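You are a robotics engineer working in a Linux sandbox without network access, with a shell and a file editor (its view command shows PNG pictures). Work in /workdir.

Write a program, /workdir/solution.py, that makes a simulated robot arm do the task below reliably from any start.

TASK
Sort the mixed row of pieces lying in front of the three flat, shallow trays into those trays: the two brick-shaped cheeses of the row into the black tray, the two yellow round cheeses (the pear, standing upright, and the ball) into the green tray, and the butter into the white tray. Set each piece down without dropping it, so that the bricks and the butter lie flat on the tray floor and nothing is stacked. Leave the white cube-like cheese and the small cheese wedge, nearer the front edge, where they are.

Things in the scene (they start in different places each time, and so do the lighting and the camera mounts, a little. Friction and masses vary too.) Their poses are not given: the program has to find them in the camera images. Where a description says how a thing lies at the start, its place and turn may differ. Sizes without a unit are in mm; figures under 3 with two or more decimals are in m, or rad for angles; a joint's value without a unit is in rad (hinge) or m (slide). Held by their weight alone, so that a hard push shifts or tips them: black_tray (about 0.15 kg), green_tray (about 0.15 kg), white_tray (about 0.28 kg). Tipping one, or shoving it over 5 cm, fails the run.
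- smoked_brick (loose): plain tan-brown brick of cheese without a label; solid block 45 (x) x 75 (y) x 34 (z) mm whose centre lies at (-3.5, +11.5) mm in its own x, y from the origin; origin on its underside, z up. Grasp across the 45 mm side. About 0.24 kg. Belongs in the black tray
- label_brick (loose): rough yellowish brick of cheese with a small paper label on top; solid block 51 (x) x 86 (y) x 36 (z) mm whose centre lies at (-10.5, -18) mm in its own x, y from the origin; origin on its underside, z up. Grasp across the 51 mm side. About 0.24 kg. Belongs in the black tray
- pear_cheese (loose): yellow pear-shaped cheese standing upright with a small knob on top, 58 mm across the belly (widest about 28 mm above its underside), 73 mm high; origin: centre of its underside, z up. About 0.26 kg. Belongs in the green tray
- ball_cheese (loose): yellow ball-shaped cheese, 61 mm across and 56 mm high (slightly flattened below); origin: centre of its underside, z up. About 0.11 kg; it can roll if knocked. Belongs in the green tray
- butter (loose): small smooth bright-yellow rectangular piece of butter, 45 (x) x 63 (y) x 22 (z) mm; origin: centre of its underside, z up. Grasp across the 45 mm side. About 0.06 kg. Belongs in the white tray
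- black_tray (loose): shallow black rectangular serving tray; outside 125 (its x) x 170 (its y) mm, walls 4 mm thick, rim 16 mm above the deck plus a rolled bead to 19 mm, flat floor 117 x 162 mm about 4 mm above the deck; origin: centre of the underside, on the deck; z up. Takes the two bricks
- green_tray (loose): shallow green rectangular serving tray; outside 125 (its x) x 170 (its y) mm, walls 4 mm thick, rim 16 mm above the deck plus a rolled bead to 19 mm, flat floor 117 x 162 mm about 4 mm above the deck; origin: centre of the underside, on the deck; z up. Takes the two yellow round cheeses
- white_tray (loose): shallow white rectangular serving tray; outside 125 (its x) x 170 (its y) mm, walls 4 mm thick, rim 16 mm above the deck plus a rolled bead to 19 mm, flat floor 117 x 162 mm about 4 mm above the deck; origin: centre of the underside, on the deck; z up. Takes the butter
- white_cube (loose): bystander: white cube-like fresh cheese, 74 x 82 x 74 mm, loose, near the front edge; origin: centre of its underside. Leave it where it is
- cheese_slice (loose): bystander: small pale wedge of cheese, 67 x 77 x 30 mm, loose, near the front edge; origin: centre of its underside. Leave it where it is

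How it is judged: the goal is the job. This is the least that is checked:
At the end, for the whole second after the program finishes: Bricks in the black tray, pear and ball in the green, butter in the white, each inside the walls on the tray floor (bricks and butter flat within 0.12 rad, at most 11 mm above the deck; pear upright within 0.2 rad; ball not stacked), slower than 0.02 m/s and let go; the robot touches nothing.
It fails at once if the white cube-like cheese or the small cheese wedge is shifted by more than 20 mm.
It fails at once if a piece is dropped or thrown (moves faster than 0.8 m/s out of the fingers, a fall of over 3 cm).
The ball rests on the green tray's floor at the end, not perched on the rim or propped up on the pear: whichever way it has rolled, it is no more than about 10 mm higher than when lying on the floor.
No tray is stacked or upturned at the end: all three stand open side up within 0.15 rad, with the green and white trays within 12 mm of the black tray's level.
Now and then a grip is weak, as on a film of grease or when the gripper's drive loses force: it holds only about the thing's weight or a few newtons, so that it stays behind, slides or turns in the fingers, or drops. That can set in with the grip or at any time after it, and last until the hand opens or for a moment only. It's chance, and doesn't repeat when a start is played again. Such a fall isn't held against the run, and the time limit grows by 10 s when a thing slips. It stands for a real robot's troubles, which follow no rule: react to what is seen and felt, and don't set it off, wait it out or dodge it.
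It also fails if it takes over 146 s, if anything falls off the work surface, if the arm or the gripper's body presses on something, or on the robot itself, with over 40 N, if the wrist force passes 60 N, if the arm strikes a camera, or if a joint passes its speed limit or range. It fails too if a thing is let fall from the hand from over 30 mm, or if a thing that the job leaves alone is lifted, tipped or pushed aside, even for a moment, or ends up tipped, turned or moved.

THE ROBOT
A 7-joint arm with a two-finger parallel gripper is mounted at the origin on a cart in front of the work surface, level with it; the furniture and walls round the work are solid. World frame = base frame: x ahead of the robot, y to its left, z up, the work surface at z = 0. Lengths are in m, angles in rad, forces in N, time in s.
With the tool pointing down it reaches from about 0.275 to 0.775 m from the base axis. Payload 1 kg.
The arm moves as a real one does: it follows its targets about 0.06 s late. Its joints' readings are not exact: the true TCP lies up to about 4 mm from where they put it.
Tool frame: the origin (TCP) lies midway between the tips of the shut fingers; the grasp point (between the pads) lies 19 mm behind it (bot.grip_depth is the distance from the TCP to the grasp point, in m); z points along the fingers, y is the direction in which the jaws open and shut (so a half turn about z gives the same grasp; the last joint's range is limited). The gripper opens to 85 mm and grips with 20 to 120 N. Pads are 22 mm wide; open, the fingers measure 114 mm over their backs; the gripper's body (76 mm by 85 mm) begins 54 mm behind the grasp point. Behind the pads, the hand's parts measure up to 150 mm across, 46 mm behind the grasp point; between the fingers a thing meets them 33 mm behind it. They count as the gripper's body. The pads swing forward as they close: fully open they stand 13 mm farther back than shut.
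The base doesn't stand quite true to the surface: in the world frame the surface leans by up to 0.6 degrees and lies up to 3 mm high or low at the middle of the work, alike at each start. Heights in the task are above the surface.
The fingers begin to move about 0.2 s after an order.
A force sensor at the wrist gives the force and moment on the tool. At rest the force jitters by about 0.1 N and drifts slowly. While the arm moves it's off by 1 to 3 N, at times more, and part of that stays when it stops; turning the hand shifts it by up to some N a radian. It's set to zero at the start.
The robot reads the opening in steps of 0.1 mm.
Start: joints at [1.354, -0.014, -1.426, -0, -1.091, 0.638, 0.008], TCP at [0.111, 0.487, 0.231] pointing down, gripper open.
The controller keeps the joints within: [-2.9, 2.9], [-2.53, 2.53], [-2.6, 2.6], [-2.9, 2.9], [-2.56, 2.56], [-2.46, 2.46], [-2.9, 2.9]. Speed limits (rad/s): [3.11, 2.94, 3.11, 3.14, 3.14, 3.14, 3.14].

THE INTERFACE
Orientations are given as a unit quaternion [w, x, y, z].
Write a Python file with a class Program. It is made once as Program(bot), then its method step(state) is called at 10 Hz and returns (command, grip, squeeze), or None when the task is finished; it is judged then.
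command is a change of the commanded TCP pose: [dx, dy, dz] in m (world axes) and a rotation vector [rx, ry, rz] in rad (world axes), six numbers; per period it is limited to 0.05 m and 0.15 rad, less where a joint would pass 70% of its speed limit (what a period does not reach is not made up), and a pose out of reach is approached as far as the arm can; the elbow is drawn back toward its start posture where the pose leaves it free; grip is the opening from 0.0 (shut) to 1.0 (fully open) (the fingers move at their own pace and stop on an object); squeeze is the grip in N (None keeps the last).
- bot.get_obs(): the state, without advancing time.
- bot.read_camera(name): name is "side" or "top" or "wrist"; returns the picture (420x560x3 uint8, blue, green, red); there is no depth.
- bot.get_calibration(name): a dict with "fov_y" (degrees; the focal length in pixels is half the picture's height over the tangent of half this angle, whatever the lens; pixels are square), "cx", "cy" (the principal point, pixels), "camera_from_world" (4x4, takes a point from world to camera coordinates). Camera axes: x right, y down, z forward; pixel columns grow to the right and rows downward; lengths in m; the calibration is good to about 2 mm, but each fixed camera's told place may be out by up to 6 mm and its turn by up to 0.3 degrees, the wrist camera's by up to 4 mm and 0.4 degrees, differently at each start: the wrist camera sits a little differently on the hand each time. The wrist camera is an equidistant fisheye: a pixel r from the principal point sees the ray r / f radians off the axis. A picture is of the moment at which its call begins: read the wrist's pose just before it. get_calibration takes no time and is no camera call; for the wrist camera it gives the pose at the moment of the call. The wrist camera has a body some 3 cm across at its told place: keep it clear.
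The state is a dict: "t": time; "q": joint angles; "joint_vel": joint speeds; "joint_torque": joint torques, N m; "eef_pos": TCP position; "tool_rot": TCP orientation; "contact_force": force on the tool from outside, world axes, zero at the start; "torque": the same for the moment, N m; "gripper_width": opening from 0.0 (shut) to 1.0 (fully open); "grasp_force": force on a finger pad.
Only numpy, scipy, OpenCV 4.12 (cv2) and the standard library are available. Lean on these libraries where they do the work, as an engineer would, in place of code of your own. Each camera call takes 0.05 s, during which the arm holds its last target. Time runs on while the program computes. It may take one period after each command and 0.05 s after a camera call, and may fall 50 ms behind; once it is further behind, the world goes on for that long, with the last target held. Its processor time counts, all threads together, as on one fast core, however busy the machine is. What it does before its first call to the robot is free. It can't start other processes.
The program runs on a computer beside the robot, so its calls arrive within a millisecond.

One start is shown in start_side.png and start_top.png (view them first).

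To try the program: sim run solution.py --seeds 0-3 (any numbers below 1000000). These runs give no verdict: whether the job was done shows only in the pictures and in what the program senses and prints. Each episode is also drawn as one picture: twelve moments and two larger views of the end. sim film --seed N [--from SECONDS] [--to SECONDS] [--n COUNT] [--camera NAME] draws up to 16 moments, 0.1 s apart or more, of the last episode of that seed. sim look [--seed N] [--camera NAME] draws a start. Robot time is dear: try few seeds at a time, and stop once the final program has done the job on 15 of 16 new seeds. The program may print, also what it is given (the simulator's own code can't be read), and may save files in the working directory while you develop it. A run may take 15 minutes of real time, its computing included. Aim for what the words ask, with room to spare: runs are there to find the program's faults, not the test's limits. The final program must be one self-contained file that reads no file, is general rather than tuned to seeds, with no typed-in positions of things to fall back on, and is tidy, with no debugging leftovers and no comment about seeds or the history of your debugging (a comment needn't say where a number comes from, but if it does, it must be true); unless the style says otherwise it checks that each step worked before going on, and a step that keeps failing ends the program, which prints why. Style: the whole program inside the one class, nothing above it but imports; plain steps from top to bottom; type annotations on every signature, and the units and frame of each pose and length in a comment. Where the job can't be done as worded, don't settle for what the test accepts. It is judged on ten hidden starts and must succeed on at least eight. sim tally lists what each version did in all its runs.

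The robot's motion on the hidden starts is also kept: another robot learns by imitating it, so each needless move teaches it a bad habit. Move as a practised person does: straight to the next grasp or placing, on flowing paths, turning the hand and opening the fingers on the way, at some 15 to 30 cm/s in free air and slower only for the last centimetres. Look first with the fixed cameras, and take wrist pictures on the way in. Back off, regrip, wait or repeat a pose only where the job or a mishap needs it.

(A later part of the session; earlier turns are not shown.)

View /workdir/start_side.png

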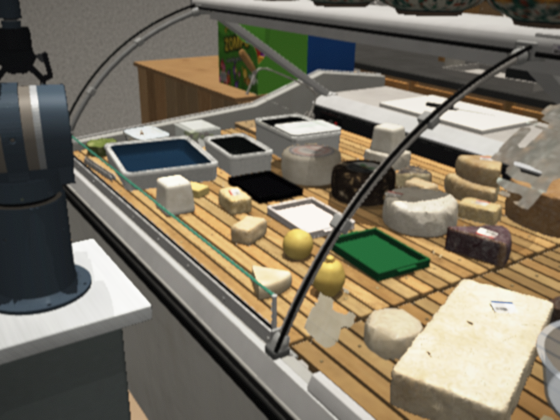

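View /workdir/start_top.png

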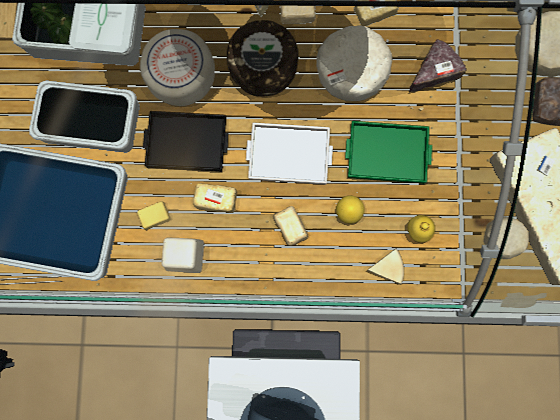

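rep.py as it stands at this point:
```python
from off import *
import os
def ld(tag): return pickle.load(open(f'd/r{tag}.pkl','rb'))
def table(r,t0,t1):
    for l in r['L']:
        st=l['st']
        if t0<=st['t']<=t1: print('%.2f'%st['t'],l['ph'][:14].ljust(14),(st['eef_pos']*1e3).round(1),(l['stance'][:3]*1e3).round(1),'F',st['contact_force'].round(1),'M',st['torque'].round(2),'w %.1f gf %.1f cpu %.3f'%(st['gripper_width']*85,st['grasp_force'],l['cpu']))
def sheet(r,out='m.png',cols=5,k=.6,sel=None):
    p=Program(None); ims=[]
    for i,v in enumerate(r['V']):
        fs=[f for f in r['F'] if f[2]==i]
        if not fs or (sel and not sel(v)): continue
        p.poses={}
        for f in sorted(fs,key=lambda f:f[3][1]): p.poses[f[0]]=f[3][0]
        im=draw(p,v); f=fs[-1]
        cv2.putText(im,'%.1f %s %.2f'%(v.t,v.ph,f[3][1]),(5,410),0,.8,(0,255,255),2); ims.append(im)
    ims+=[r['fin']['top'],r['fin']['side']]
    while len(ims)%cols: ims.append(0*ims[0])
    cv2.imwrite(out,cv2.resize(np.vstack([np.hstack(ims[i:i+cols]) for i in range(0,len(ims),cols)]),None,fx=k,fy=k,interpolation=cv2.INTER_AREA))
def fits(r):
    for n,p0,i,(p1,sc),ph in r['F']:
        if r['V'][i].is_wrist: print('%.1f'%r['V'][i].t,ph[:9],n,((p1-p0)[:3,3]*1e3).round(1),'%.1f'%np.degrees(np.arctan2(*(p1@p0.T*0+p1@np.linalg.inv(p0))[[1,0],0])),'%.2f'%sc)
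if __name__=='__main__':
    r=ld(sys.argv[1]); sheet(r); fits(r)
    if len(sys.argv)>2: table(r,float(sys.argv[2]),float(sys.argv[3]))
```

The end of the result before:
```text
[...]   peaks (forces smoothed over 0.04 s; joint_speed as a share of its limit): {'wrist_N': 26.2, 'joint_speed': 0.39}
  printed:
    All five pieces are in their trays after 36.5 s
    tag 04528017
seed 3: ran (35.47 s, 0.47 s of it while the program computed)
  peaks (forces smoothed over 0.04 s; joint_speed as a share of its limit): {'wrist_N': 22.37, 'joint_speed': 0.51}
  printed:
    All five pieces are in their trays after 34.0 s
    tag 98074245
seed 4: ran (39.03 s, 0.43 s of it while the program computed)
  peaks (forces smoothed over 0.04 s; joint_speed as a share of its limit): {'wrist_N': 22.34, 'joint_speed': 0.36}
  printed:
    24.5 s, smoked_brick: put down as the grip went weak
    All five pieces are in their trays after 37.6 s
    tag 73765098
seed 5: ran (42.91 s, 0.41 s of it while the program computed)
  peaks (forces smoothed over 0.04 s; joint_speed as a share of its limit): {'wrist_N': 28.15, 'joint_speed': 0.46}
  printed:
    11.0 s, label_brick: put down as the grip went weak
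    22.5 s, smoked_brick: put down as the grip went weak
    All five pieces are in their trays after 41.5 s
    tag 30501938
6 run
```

```bash
cd /workdir; cat >> rep.py <<'E'
def finals(tags,out='m.png'):
    ims=[]
    for t in tags:
        r=ld(t); a=cv2.resize(r['fin']['top'][90:300,100:480],(532,294),interpolation=cv2.INTER_CUBIC); cv2.putText(a,t,(5,285),0,.7,(0,0,255),2)
        ims.append(np.hstack([a,cv2.resize(r['fin']['side'][140:320,140:440],(490,294),interpolation=cv2.INTER_CUBIC)]))
    if len(ims)%2: ims.append(0*ims[0])
    cv2.imwrite(out,np.vstack([np.hstack(ims[i:i+2]) for i in range(0,len(ims),2)]))
E
python3 - <<'E'
from rep import *
T='05910980 88686308 04528017 98074245 73765098 30501938'.split()
finals(T,'m0.png')
for t in T:
    r=ld(t); print(t,max(l['cpu'] for l in r['L'][1:])); fits(r)
    print([ (e[2][:2],e[3][0].disturbed,round(e[3][0].width*1e3,1),round(e[3][0].grip_force)) for e in r['E'] if e[1]=='set_down'])
table(ld(T[0]),22,26); table(ld(T[5]),9.5,14); sheet(ld(T[5]),'m1.png',6,.55)
E
```

View /workdir/m0.png

View /workdir/m1.png

```text
05910980 0.10798065000000001
2.3 reach lab label_brick [-1.3  1.   0. ] 1.0 0.76
6.1 carry lab black_tray [-2.4 -0.6  0. ] -0.0 0.96
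6.1 carry lab label_brick [1.1 0.2 0. ] -8.0 0.94
8.2 set_down  label_brick [-1.2  0.   0. ] -4.0 0.93
9.0 reach bal ball [ 1.8 -1.7  0. ] 0.0 1.00
11.6 carry bal green_tray [0.2 3.5 0. ] 1.0 0.99
11.6 carry bal ball [0. 0. 0.] 0.0 nan
14.5 set_down  ball [ 0.1 -0.5  0. ] -0.0 1.00
15.4 reach smo smoked_brick [ 2.3 -4.4  0. ] -2.0 0.99
18.2 carry smo black_tray [1.7 1.1 0. ] -0.0 0.99
18.2 carry smo smoked_brick [ 0.6 -0.4  0. ] 0.0 0.87
20.4 set_down  smoked_brick [-0.2  1.3  0. ] -0.0 0.89
20.4 set_down  label_brick [0. 0. 0.] -0.0 nan
21.1 reach pea pear [-2.2  1.   0. ] 0.0 1.00
23.8 recover p pear [ 1.9 -1.3  0. ] 0.0 1.00
23.8 reach pea pear [-0.1  0.   0. ] 0.0 1.00
27.3 carry pea green_tray [ 0.8 -1.2  0. ] 0.0 0.99
27.3 carry pea pear [ 0.3 -0.2  0. ] 0.0 0.94
29.4 set_down  pear [0.3 0.2 0. ] -0.0 1.00
29.4 set_down  ball [0.5 0.  0. ] -0.0 0.93
30.3 reach but butter [-0.1  0.6  0. ] -0.0 0.86
32.7 carry but white_tray [0.7 2.2 0. ] -0.0 0.98
32.7 carry but butter [-1.   0.7  0. ] 6.0 0.99
34.7 set_down  butter [0.4 1.  0. ] 3.0 0.99
[('la', np.False_, 51.1, 31), ('ba', True, 58.4, 29), ('sm', np.False_, 45.6, 30), ('pe', np.False_, 54.6, 32), ('bu', np.False_, 45.6, 28)]
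88686308 0.10978774599999985
2.3 reach lab label_brick [ 4.5 -2.   0. ] -3.0 0.70
5.5 carry lab black_tray [-0.2 -5.   0. ] -1.0 0.97
5.5 carry lab label_brick [-3.8  0.2  0. ] -0.0 0.77
7.5 set_down  label_brick [-4.9 -0.2  0. ] 1.0 0.98
8.4 reach pea pear [-0.7 -2.8  0. ] 0.0 1.00
11.3 carry pea green_tray [ 1.3 -3.2  0. ] 0.0 0.99
11.3 carry pea pear [0. 0. 0.] -0.0 nan
14.5 set_down  pear [-0.8  0.2  0. ] 0.0 1.00
15.2 reach bal ball [1.4 3.2 0. ] 0.0 1.00
17.9 carry bal green_tray [ 1.7 -0.   0. ] 0.0 0.99
17.9 carry bal ball [0. 0. 0.] 0.0 nan
22.5 set_down  ball [ 0.2 -0.3  0. ] -0.0 0.99
22.5 set_down  pear [ 2.7 -0.1  0. ] 0.0 0.85
25.0 reach smo smoked_brick [ 0.3 -0.1  0. ] -2.0 0.98
27.8 carry smo black_tray [-0.  -1.9  0. ] -0.0 0.96
27.8 carry smo smoked_brick [1.2 1.8 0. ] -4.0 0.98
29.8 set_down  smoked_brick [0.1 0.7 0. ] -0.0 0.93
29.8 set_down  label_brick [-1.1  1.7  0. ] 0.0 0.83
31.3 reach but butter [-1.3  4.7  0. ] 2.0 0.98
33.7 carry but white_tray [ 1.4 -0.1  0. ] 0.0 0.98
33.7 carry but butter [-2.  -0.8  0. ] -0.0 0.98
35.6 set_down  butter [-0.6 -1.   0. ] -1.0 0.98
[('la', np.False_, 50.7, 32), ('pe', True, 55.9, 28), ('ba', True, 57.4, 29), ('sm', np.False_, 44.9, 33), ('bu', np.False_, 44.4, 31)]
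04528017 0.07795273400000013
2.3 reach bal ball [-1.7 -3.4  0. ] 0.0 1.00
5.2 carry bal green_tray [-2.6 -3.2  0. ] 0.0 nan
5.2 carry bal ball [0. 0. 0.] 0.0 nan
8.1 set_down  ball [-0.5 -0.4  0. ] -0.0 1.00
9.9 reach smo smoked_brick [-0.9  1.   0. ] 0.0 0.98
12.7 carry smo black_tray [-0.9  1.   0. ] -0.0 0.97
12.7 carry smo smoked_brick [1.4 0.7 0. ] -1.0 0.99
14.7 set_down  smoked_brick [-0.  1.  0.] -2.0 0.96
16.2 reach but butter [ 0.4 -1.   0. ] -1.0 0.71
19.6 carry but white_tray [-0.   0.2  0. ] 1.0 0.98
19.6 carry but butter [1.2 3.5 0. ] -3.0 0.99
21.5 set_down  butter [-0.8  1.5  0. ] -1.0 0.99
22.2 reach lab label_brick [-0.2  0.4  0. ] -0.0 0.92
25.6 carry lab black_tray [-0.8 -1.3  0. ] -0.0 0.97
25.6 carry lab label_brick [0.7 0.  0. ] -0.0 0.91
27.4 set_down  label_brick [-0.9 -0.7  0. ] -1.0 0.95
27.4 set_down  smoked_brick [1.4 1.9 0. ] -0.0 0.91
29.7 reach pea pear [-2.6 -1.7  0. ] 0.0 1.00
32.9 carry pea green_tray [1.2 4.  0. ] 0.0 0.99
32.9 carry pea pear [0. 0. 0.] -0.0 nan
36.0 set_down  pear [-0.5  2.5  0. ] 0.0 0.75
36.0 set_down  ball [0. 0. 0.] -0.0 nan
[('ba', True, 57.8, 29), ('sm', np.False_, 44.9, 33), ('bu', np.False_, 44.8, 30), ('la', np.False_, 52.6, 28), ('pe', True, 55.0, 29)]
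98074245 0.08452245400000002
2.4 reach but butter [3.3 3.8 0. ] 1.0 0.98
4.6 carry but white_tray [-0.3 -1.5  0. ] 0.0 0.98
4.6 carry but butter [-2.3 -0.5  0. ] -4.0 0.98
6.6 set_down  butter [ 0.1 -0.2  0. ] 0.0 0.99
7.3 reach bal ball [-0.2  1.6  0. ] 0.0 1.00
10.8 carry bal green_tray [-1.  -4.9  0. ] -0.0 0.99
10.8 carry bal ball [0. 0. 0.] -0.0 nan
14.4 set_down  ball [ 0.9 -0.2  0. ] 0.0 1.00
15.2 reach smo smoked_brick [-0.4  3.4  0. ] 1.0 0.94
18.0 carry smo black_tray [-0.9 -0.2  0. ] 1.0 0.96
18.0 carry smo smoked_brick [0.3 2.4 0. ] -4.0 0.98
20.1 set_down  smoked_brick [-0.3  0.6  0. ] -1.0 0.98
20.8 reach pea pear [-1.7  0.7  0. ] 0.0 0.99
24.0 carry pea green_tray [-2.2  2.4  0. ] -0.0 0.98
24.0 carry pea pear [0. 0. 0.] 0.0 nan
27.6 set_down  pear [-0.2 -0.   0. ] 0.0 0.99
27.6 set_down  ball [-1.   0.6  0. ] 0.0 0.87
28.9 reach lab label_brick [0.4 0.1 0. ] 0.0 0.88
31.6 carry lab black_tray [0.4 1.4 0. ] -0.0 0.97
31.6 carry lab label_brick [0.  0.2 0. ] -1.0 0.98
33.6 set_down  label_brick [-1.7 -0.1  0. ] 0.0 0.90
33.6 set_down  smoked_brick [1.  1.8 0. ] -2.0 0.79
[('bu', np.False_, 44.3, 33), ('ba', True, 56.9, 29), ('sm', np.False_, 44.9, 34), ('pe', True, 56.1, 28), ('la', np.False_, 50.3, 34)]
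73765098 0.10352337399999989
2.2 reach bal ball [ 6.7 -0.5  0. ] 0.0 0.99
4.7 carry bal green_tray [-0.3 -3.2  0. ] 1.0 0.99
4.7 carry bal ball [0. 0. 0.] -0.0 nan
7.5 set_down  ball [-0.1 -1.1  0. ] 0.0 1.00
8.4 reach pea pear [-0.1  0.   0. ] 0.0 1.00
10.9 carry pea green_tray [-0.6  2.3  0. ] 0.0 0.99
10.9 carry pea pear [0. 0. 0.] 0.0 nan
14.0 set_down  pear [-0.7 -0.4  0. ] -0.0 0.97
14.0 set_down  ball [-0.4  0.6  0. ] 0.0 0.96
15.0 reach but butter [ 0.5 -0.4  0. ] 0.0 0.96
18.3 carry but white_tray [0.3 0.5 0. ] 0.0 0.96
18.3 carry but butter [-0.4  1.3  0. ] -2.0 0.97
20.3 set_down  butter [ 0.5 -0.6  0. ] 3.0 0.96
22.2 reach smo smoked_brick [ 2.8 -2.   0. ] 1.0 0.90
24.9 recover s smoked_brick [1.6 1.5 0. ] -8.0 0.99
25.0 reach smo smoked_brick [0.4 0.3 0. ] -1.0 0.99
27.6 carry smo black_tray [-1.8  3.7  0. ] 1.0 0.96
27.6 carry smo smoked_brick [1.2 0.7 0. ] -4.0 0.99
31.3 set_down  smoked_brick [ 0.8 -0.5  0. ] 0.0 0.99
32.4 reach lab label_brick [-0.1 -1.   0. ] 0.0 0.97
35.1 carry lab black_tray [-0.2 -0.3  0. ] -0.0 0.97
35.1 carry lab label_brick [ 0.  -0.5  0. ] 2.0 0.94
37.1 set_down  label_brick [-1.3  0.5  0. ] 0.0 0.93
37.1 set_down  smoked_brick [-0.7  1.5  0. ] -4.0 0.84
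[('ba', True, 56.8, 31), ('pe', True, 55.1, 28), ('bu', np.False_, 44.3, 33), ('sm', np.True_, 47.2, 30), ('la', np.False_, 50.8, 30)]
30501938 0.08591205499999965
2.2 reach bal ball [3.1 0.  0. ] 0.0 0.99
4.7 carry bal green_tray [-1.7 -3.7  0. ] -0.0 0.99
4.7 carry bal ball [0. 0. 0.] -0.0 nan
7.8 set_down  ball [ 0.5 -0.9  0. ] 0.0 1.00
8.7 reach lab label_brick [4.6 3.4 0. ] -4.0 0.96
11.4 recover l label_brick [-0.5 -1.5  0. ] -1.0 0.95
12.7 reach pea pear [-3.  -3.8  0. ] 0.0 0.99
15.4 carry pea green_tray [2.8 4.1 0. ] -0.0 0.99
15.4 carry pea pear [0. 0. 0.] 0.0 nan
18.3 set_down  pear [ 0.4 -0.3  0. ] 0.0 0.99
18.3 set_down  ball [0.3 0.3 0. ] 0.0 0.89
20.1 reach smo smoked_brick [1.2 2.1 0. ] -1.0 0.97
22.9 recover s smoked_brick [-0.7  0.7  0. ] -2.0 0.97
22.9 reach smo smoked_brick [-0.1 -0.2  0. ] 0.0 0.98
25.3 carry smo black_tray [-3.2 -0.4  0. ] 0.0 0.95
25.3 carry smo smoked_brick [-1.4  1.2  0. ] 0.0 0.97
27.3 set_down  smoked_brick [-1.9  0.3  0. ] 2.0 0.98
29.0 reach but butter [ 4.8 -2.2  0. ] -3.0 0.98
32.2 carry but white_tray [-2.   0.2  0. ] -0.0 0.98
32.2 carry but butter [ 0.7 -2.8  0. ] 0.0 0.99
34.3 set_down  butter [ 0.9 -2.3  0. ] 2.0 0.95
35.3 reach lab label_brick [ 1.4 -0.3  0. ] -2.0 0.93
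39.0 carry lab black_tray [ 0.  -1.4  0. ] 0.0 0.92
39.0 carry lab label_brick [-0.5  3.2  0. ] 0.0 0.96
41.0 set_down  label_brick [-0.6 -0.4  0. ] 2.0 0.96
41.0 set_down  smoked_brick [-1.2 -0.5  0. ] 0.0 0.90
[('ba', True, 57.5, 29), ('pe', True, 55.0, 27), ('sm', np.False_, 45.1, 31), ('bu', np.False_, 44.3, 33), ('la', np.False_, 50.8, 31)]
22.09 reach pear     [ 464.4 -282.9   28.4] [ 464.6 -283.9   16. ] F [-0.7 -2.1  0.3] M [-0.01 -0.01 -0.02] w 77.9 gf 0.0 cpu 0.000
22.19 reach pear     [ 464.3 -283.2   19.6] [ 464.6 -283.9   12.5] F [-0.6 -1.5 -0.3] M [-0.   -0.02 -0.02] w 77.9 gf 0.0 cpu 0.000
22.29 grasp pear     [ 464.2 -283.3   14.1] [ 464.6 -283.9   12.3] F [-0.9 -1.8 -0.2] M [-0.   -0.01 -0.02] w 77.9 gf 0.0 cpu 0.000
22.39 grasp pear     [ 464.3 -283.4   12.4] [ 464.6 -283.9   12.3] F [-0.8 -1.9 -0.1] M [-0.   -0.01 -0.02] w 77.9 gf 0.0 cpu 0.000
22.49 grasp pear     [ 464.5 -283.5   12.5] [ 464.6 -283.9   12.3] F [-0.6 -1.7  0.1] M [-0.   -0.02 -0.02] w 77.9 gf 0.0 cpu 0.000
22.59 grasp pear     [ 464.5 -283.5   12.5] [ 464.6 -283.9   12.3] F [-0.6 -1.7  0.5] M [-0.01 -0.02 -0.01] w 65.4 gf 0.0 cpu 0.000
22.69 grasp pear     [ 464.7 -283.7   12.7] [ 464.6 -283.9   12.3] F [-1.7  1.4 27.3] M [ 0.06  0.48 -0.06] w 54.8 gf 27.7 cpu 0.000
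22.79 carry pear     [ 464.7 -283.8   12.7] [ 464.6 -283.9   16.2] F [-1.7  2.3 24.1] M [ 0.29  0.48 -0.08] w 54.8 gf 27.4 cpu 0.010
22.89 carry pear     [ 464.6 -283.7   12.5] [ 464.6 -283.9   25.7] F [-0.1 -1.1 -1.2] M [ 0.07 -0.04 -0.02] w 54.6 gf 30.7 cpu 0.000
22.99 carry pear     [ 463.1 -283.1   14.8] [ 464.6 -283.9   32.6] F [-0.9 -1.4 -1.8] M [ 0.01 -0.09 -0.  ] w 55.1 gf 11.6 cpu 0.005
23.09 carry pear     [ 461.5 -282.7   24.1] [ 464.6 -283.9   32. ] F [-1.5 -1.6 -0.7] M [ 0.01  0.03 -0.02] w 55.1 gf 9.6 cpu 0.000
23.19 carry pear     [ 464.8 -284.4   32.8] [ 464.6 -283.9   26. ] F [-1.  -1.3  3.7] M [ 0.04 -0.01 -0.02] w 53.9 gf 10.1 cpu 0.000
23.29 carry pear     [ 465.6 -284.8   33.7] [ 464.6 -283.9   19.8] F [-1.  -0.4  5.6] M [ 0.09  0.08 -0.03] w 53.3 gf 13.0 cpu 0.000
23.39 recover pear   [ 466.7 -285.3   31.2] [ 464.6 -283.9   14.2] F [-2.9  0.5 12.5] M [ 0.15  0.51 -0.09] w 53.3 gf 29.8 cpu 0.000
23.49 recover pear   [ 467.5 -285.4   25. ] [ 464.6 -283.9   11.6] F [-0.7 -0.8  2.7] M [ 0.03  0.08 -0.02] w 54.8 gf 13.8 cpu 0.000
23.59 recover pear   [ 466.6 -284.8   17.7] [ 464.6 -283.9   11.6] F [ 1.  -2.1  1.4] M [-0.09 -0.13  0.  ] w 55.1 gf 13.1 cpu 0.000
23.69 recover pear   [ 464.4 -283.6   13.5] [ 464.6 -283.9   11.6] F [-1.6 -2.  -0.1] M [-0.01 -0.   -0.02] w 67.9 gf 0.0 cpu 0.000
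23.79 reach pear     [ 464.5 -283.7   13. ] [ 465.2 -284.4   12.3] F [-0.7 -1.8  0.4] M [-0.01 -0.02 -0.02] w 77.9 gf 0.0 cpu 0.086
23.99 reach pear     [ 464.8 -283.8   12.8] [ 466.5 -285.3   12.3] F [-0.7 -1.9  0.3] M [-0.01 -0.02 -0.01] w 77.9 gf 0.0 cpu 0.037
24.09 reach pear     [ 464.5 -283.9   11.5] [ 466.4 -285.3   12.3] F [-0.8 -1.7  0.1] M [-0.01 -0.01 -0.02] w 77.9 gf 0.0 cpu 0.000
24.19 grasp pear     [ 464.8 -284.3   10.4] [ 466.4 -285.3   12.3] F [-0.7 -1.9 -0. ] M [-0.01 -0.02 -0.01] w 77.9 gf 0.0 cpu 0.000
24.29 grasp pear     [ 465.2 -284.6   11.1] [ 466.4 -285.3   12.3] F [-0.5 -1.9  0. ] M [-0.01 -0.02 -0.01] w 77.9 gf 0.0 cpu 0.000
24.39 grasp pear     [ 465.7 -284.8   11.7] [ 466.4 -285.3   12.3] F [-0.7 -1.8  0.2] M [-0.01 -0.02 -0.01] w 77.9 gf 0.0 cpu 0.000
24.49 grasp pear     [ 465.9 -284.9   12. ] [ 466.4 -285.3   12.3] F [-0.5 -1.9  0.2] M [-0.01 -0.02 -0.02] w 65.4 gf 0.0 cpu 0.000
24.59 grasp pear     [ 466.1 -285.    12.4] [ 466.4 -285.3   12.3] F [-0.8 -1.4 12. ] M [-0.21  0.09 -0.02] w 54.6 gf 30.3 cpu 0.000
24.69 carry pear     [ 466.2 -285.1   12.5] [ 466.4 -285.3   16.2] F [-0.6 -1.8 -1.1] M [ 0.   -0.05 -0.01] w 54.6 gf 31.9 cpu 0.008
24.79 carry pear     [ 466.  -285.    12.6] [ 466.4 -285.3   25.7] F [-0.9 -2.1 -2.4] M [ 0.03 -0.04 -0.02] w 54.4 gf 32.1 cpu 0.000
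24.89 carry pear     [ 464.7 -284.5   16.2] [ 466.4 -285.    37.5] F [-0.7 -1.4 -3.6] M [ 0.05 -0.03 -0.02] w 54.4 gf 32.1 cpu 0.000
24.99 carry pear     [ 464.7 -284.9   28.1] [ 467.3 -280.7   48.4] F [-1.5 -2.5 -2.9] M [ 0.04 -0.04 -0.01] w 54.4 gf 32.1 cpu 0.000
25.09 carry pear     [ 466.6 -285.2   43. ] [ 469.3 -271.4   54.9] F [-0.5 -2.1 -2.5] M [-0.03 -0.04 -0.01] w 54.4 gf 32.2 cpu 0.000
25.19 carry pear     [ 468.7 -279.7   54.1] [ 472.3 -257.7   55.7] F [-1.  -3.  -1.9] M [-0.03 -0.01 -0.02] w 54.4 gf 32.2 cpu 0.000
25.29 carry pear     [ 473.6 -268.1   60.4] [ 476.1 -240.5   55.7] F [-0.2 -2.7 -1.1] M [-0.03 -0.06 -0.01] w 54.4 gf 32.2 cpu 0.001
25.39 carry pear     [ 476.8 -251.2   60.2] [ 480.8 -220.2   55.7] F [-1.1 -2.2 -2.1] M [ 0.01 -0.05 -0.01] w 54.4 gf 32.2 cpu 0.000
25.49 carry pear     [ 478.8 -231.    58.1] [ 486.2 -197.6   55.7] F [-0.  -1.5 -2.4] M [ 0.02 -0.02 -0.02] w 54.4 gf 32.2 cpu 0.000
25.59 carry pear     [ 483.6 -209.4   57.8] [ 492.3 -173.3   55.7] F [-0.1 -2.6 -2.5] M [ 0.01 -0.04 -0.01] w 54.4 gf 32.2 cpu 0.000
25.69 carry pear     [ 489.7 -186.    58.1] [ 498.9 -148.    55.7] F [-2.2 -2.1 -1.7] M [ 0.02 -0.04 -0.01] w 54.4 gf 32.2 cpu 0.001
25.79 carry pear     [ 496.8 -161.1   58.2] [ 505.9 -122.2   55.7] F [-0.8 -2.  -2.5] M [ 0.02 -0.05 -0.01] w 54.4 gf 32.2 cpu 0.000
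25.89 carry pear     [ 503.5 -135.3   58.1] [513.4 -96.7  55.7] F [-0.5 -1.5 -2.3] M [ 0.03 -0.06 -0.01] w 54.4 gf 32.2 cpu 0.000
25.99 carry pear     [ 508.7 -109.2   58.4] [521.1 -72.1  55.7] F [-1.8 -2.  -1.9] M [ 0.04 -0.02 -0.02] w 54.4 gf 32.2 cpu 0.000
9.51 reach label_br [475.3 164.7  21. ] [475.2 165.2  13.7] F [-0.2 -0.6 -0.1] M [-0.17  0.01  0.02] w 71.0 gf 0.0 cpu 0.000
9.61 grasp label_br [475.  164.7  15.4] [475.2 165.2  13.4] F [-0.  -0.4  0.4] M [-0.17  0.    0.  ] w 71.0 gf 0.0 cpu 0.000
9.71 grasp label_br [475.1 164.9  13.6] [475.2 165.2  13.4] F [ 0.1 -0.1 -0. ] M [-0.16  0.    0.01] w 71.0 gf 0.0 cpu 0.002
9.81 grasp label_br [475.3 165.2  13.6] [475.2 165.2  13.4] F [-0.2 -0.   0.5] M [-0.16 -0.01  0.  ] w 71.0 gf 0.0 cpu 0.000
9.91 grasp label_br [475.4 165.4  13.7] [475.2 165.2  13.4] F [ 0.2 -0.1  0.1] M [-0.15 -0.    0.01] w 58.0 gf 0.0 cpu 0.000
10.01 grasp label_br [475.7 165.5  13.8] [475.2 165.2  13.4] F [-3.3 -3.8 16.8] M [-0.15  0.65  0.14] w 50.5 gf 34.0 cpu 0.000
10.11 carry label_br [475.7 165.5  13.8] [475.2 165.2  17.3] F [-3.  -3.4 16.9] M [-0.13  0.61  0.14] w 50.5 gf 34.0 cpu 0.008
10.21 carry label_br [475.7 165.5  13.7] [475.2 165.2  27.4] F [ 0.3 -0.3 -0.4] M [-0.15 -0.11  0.01] w 50.3 gf 32.0 cpu 0.000
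10.31 carry label_br [473.6 165.5  16.6] [475.2 165.2  34.8] F [ 0.4  0.  -1.9] M [-0.2  -0.16 -0.  ] w 50.7 gf 12.3 cpu 0.021
10.41 carry label_br [471.6 165.9  26.5] [475.2 165.2  34.3] F [-1.2 -0.  -0.8] M [-0.19  0.1   0.04] w 50.7 gf 8.7 cpu 0.000
10.51 carry label_br [475.4 166.8  35.3] [475.2 165.2  28.1] F [ 0.  -0.2  0.4] M [-0.15 -0.01  0.01] w 50.5 gf 7.9 cpu 0.000
10.61 carry label_br [476.1 166.9  36. ] [475.2 165.2  21.7] F [-0.4 -0.2  1.2] M [-0.12  0.01  0.01] w 50.2 gf 12.0 cpu 0.000
10.71 carry label_br [477.8 167.   32.1] [475.2 165.2  16.4] F [-1.3 -0.1  2.6] M [-0.11  0.22  0.06] w 50.2 gf 18.5 cpu 0.000
10.81 carry label_br [478.1 166.5  23.8] [475.2 165.2  13.5] F [2.1 0.1 1. ] M [-0.11 -0.24 -0.05] w 50.6 gf 12.8 cpu 0.000
10.91 carry label_br [476.  165.9  16.7] [475.2 165.2  13.4] F [ 0.4 -0.3  0.9] M [-0.14 -0.27 -0.02] w 50.7 gf 12.2 cpu 0.000
11.01 recover label_ [475.1 165.6  13.8] [475.2 165.2  13.8] F [ 1.2 -0.4  0.9] M [-0.13 -0.3  -0.03] w 50.7 gf 12.1 cpu 0.000
11.11 recover label_ [475.1 165.6  13.8] [475.2 165.2  13.8] F [ 0.7 -0.3  0.5] M [-0.15 -0.21 -0.02] w 50.7 gf 12.0 cpu 0.000
11.21 recover label_ [475.1 165.6  13.8] [475.2 165.2  13.8] F [ 0.9 -0.3  0.4] M [-0.15 -0.21 -0.02] w 50.7 gf 12.0 cpu 0.000
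11.31 recover label_ [475.1 165.6  13.8] [475.2 165.2  13.8] F [ 0.1 -0.3  0.3] M [-0.16 -0.01  0.01] w 63.7 gf 0.0 cpu 0.000
11.41 recover label_ [475.1 165.6  13.8] [475.2 165.2  13.8] F [ 0.2 -0.1  0.4] M [-0.16 -0.02  0.01] w 71.0 gf 0.0 cpu 0.059
11.56 reach pear     [475.3 165.6  13.8] [475.2 165.2  17.9] F [ 0.1 -0.2  0.1] M [-0.16 -0.01  0.01] w 71.0 gf 0.0 cpu 0.031
11.66 reach pear     [475.1 165.5  14. ] [475.2 165.2  28.7] F [ 0.  -0.3 -0. ] M [-0.16 -0.02  0.01] w 71.0 gf 0.0 cpu 0.000
11.76 reach pear     [472.4 164.9  18. ] [475.2 165.2  44.1] F [-0.5 -0.6 -1.2] M [-0.17  0.01  0.01] w 71.0 gf 0.0 cpu 0.000
11.86 reach pear     [470.8 164.7  30.9] [475.2 165.2  62. ] F [-0.8 -1.3 -0.4] M [-0.18  0.01  0.02] w 71.0 gf 0.0 cpu 0.000
11.96 reach pear     [473.7 165.3  51.1] [474.6 162.2  80.1] F [-0.2 -0.2 -0.1] M [-0.15 -0.01  0.01] w 71.0 gf 0.0 cpu 0.000
12.06 reach pear     [475.4 165.   71.9] [472.5 152.   96.4] F [ 0.5  0.7 -0.1] M [-0.15 -0.03  0.01] w 71.0 gf 0.0 cpu 0.000
12.16 reach pear     [474.2 160.1  90. ] [469.2 136.2 108.8] F [0.3 0.3 0.9] M [-0.09 -0.02 -0.  ] w 71.0 gf 0.0 cpu 0.001
12.26 reach pear     [471.6 146.7 104.5] [465.1 116.5 115. ] F [0.5 0.8 0.8] M [-0.11 -0.02  0.01] w 77.9 gf 0.0 cpu 0.001
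12.36 reach pear     [468.8 128.  114.8] [460.6  94.6 115.3] F [0.4 0.2 0.5] M [-0.1   0.01  0.  ] w 77.9 gf 0.0 cpu 0.001
12.46 reach pear     [467.2 106.7 120.7] [456.   72.1 115.3] F [0.7 0.3 1. ] M [-0.07 -0.05 -0.01] w 77.9 gf 0.0 cpu 0.000
12.56 reach pear     [460.2  83.7 118.7] [451.5  50.7 114.8] F [-0.3  0.  -0.8] M [-0.08 -0.    0.  ] w 77.9 gf 0.0 cpu 0.000
12.66 reach pear     [452.8  61.3 116.1] [447.7  32.1 110.6] F [ 0.2 -0.7 -0.3] M [-0.07  0.02  0.  ] w 77.9 gf 0.0 cpu 0.006
12.81 reach pear     [450.   42.3 114.4] [444.   16.9 102.9] F [0.7 1.4 0.5] M [ 0.05 -0.02 -0.01] w 77.9 gf 0.0 cpu 0.040
12.91 reach pear     [447.1  25.  108.9] [440.9   7.   92.5] F [ 0.4 -0.2 -0.4] M [-0.05 -0.02 -0.  ] w 77.9 gf 0.0 cpu 0.000
13.01 reach pear     [441.4  11.7  98.8] [439.9   4.8  80.2] F [-0.7 -0.8  0.2] M [-0.04 -0.01  0.  ] w 77.9 gf 0.0 cpu 0.000
13.11 reach pear     [438.6   5.2  88. ] [439.9   4.8  66.9] F [-0.3 -0.3 -0.4] M [-0.06  0.02  0.  ] w 77.9 gf 0.0 cpu 0.000
13.21 reach pear     [440.1   4.6  77.1] [439.9   4.8  53.4] F [-0.2  0.  -0.5] M [-0.02 -0.    0.01] w 77.9 gf 0.0 cpu 0.000
13.31 reach pear     [440.7   4.6  63.1] [439.9   4.8  40.7] F [-0.1  0.1 -0.5] M [-0.01 -0.01  0.01] w 77.9 gf 0.0 cpu 0.000
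13.41 reach pear     [440.    4.6  48.4] [439.9   4.8  29.4] F [-0.2  0.1  0.3] M [-0.02  0.01  0.01] w 77.9 gf 0.0 cpu 0.000
13.51 reach pear     [439.4   4.6  35.3] [439.9   4.8  20.6] F [-0.1 -0.6  0.2] M [-0.02  0.01  0.  ] w 77.9 gf 0.0 cpu 0.000
13.61 reach pear     [439.3   4.6  25. ] [439.9   4.8  15. ] F [-0.1  0.3  0. ] M [-0.02  0.    0.01] w 77.9 gf 0.0 cpu 0.000
13.71 grasp pear     [439.3   4.6  17.6] [439.9   4.8  13.4] F [-0.3 -0.1 -0.5] M [-0.02  0.    0.  ] w 77.9 gf 0.0 cpu 0.001
13.81 grasp pear     [439.3   4.6  13.9] [439.9   4.8  13.4] F [ 0.2 -0.3 -0.3] M [-0.02 -0.    0.01] w 77.9 gf 0.0 cpu 0.002
13.91 grasp pear     [439.7   4.6  13.6] [439.9   4.8  13.4] F [ 0.1 -0.2  0.2] M [-0.01 -0.01  0.01] w 77.9 gf 0.0 cpu 0.000
```

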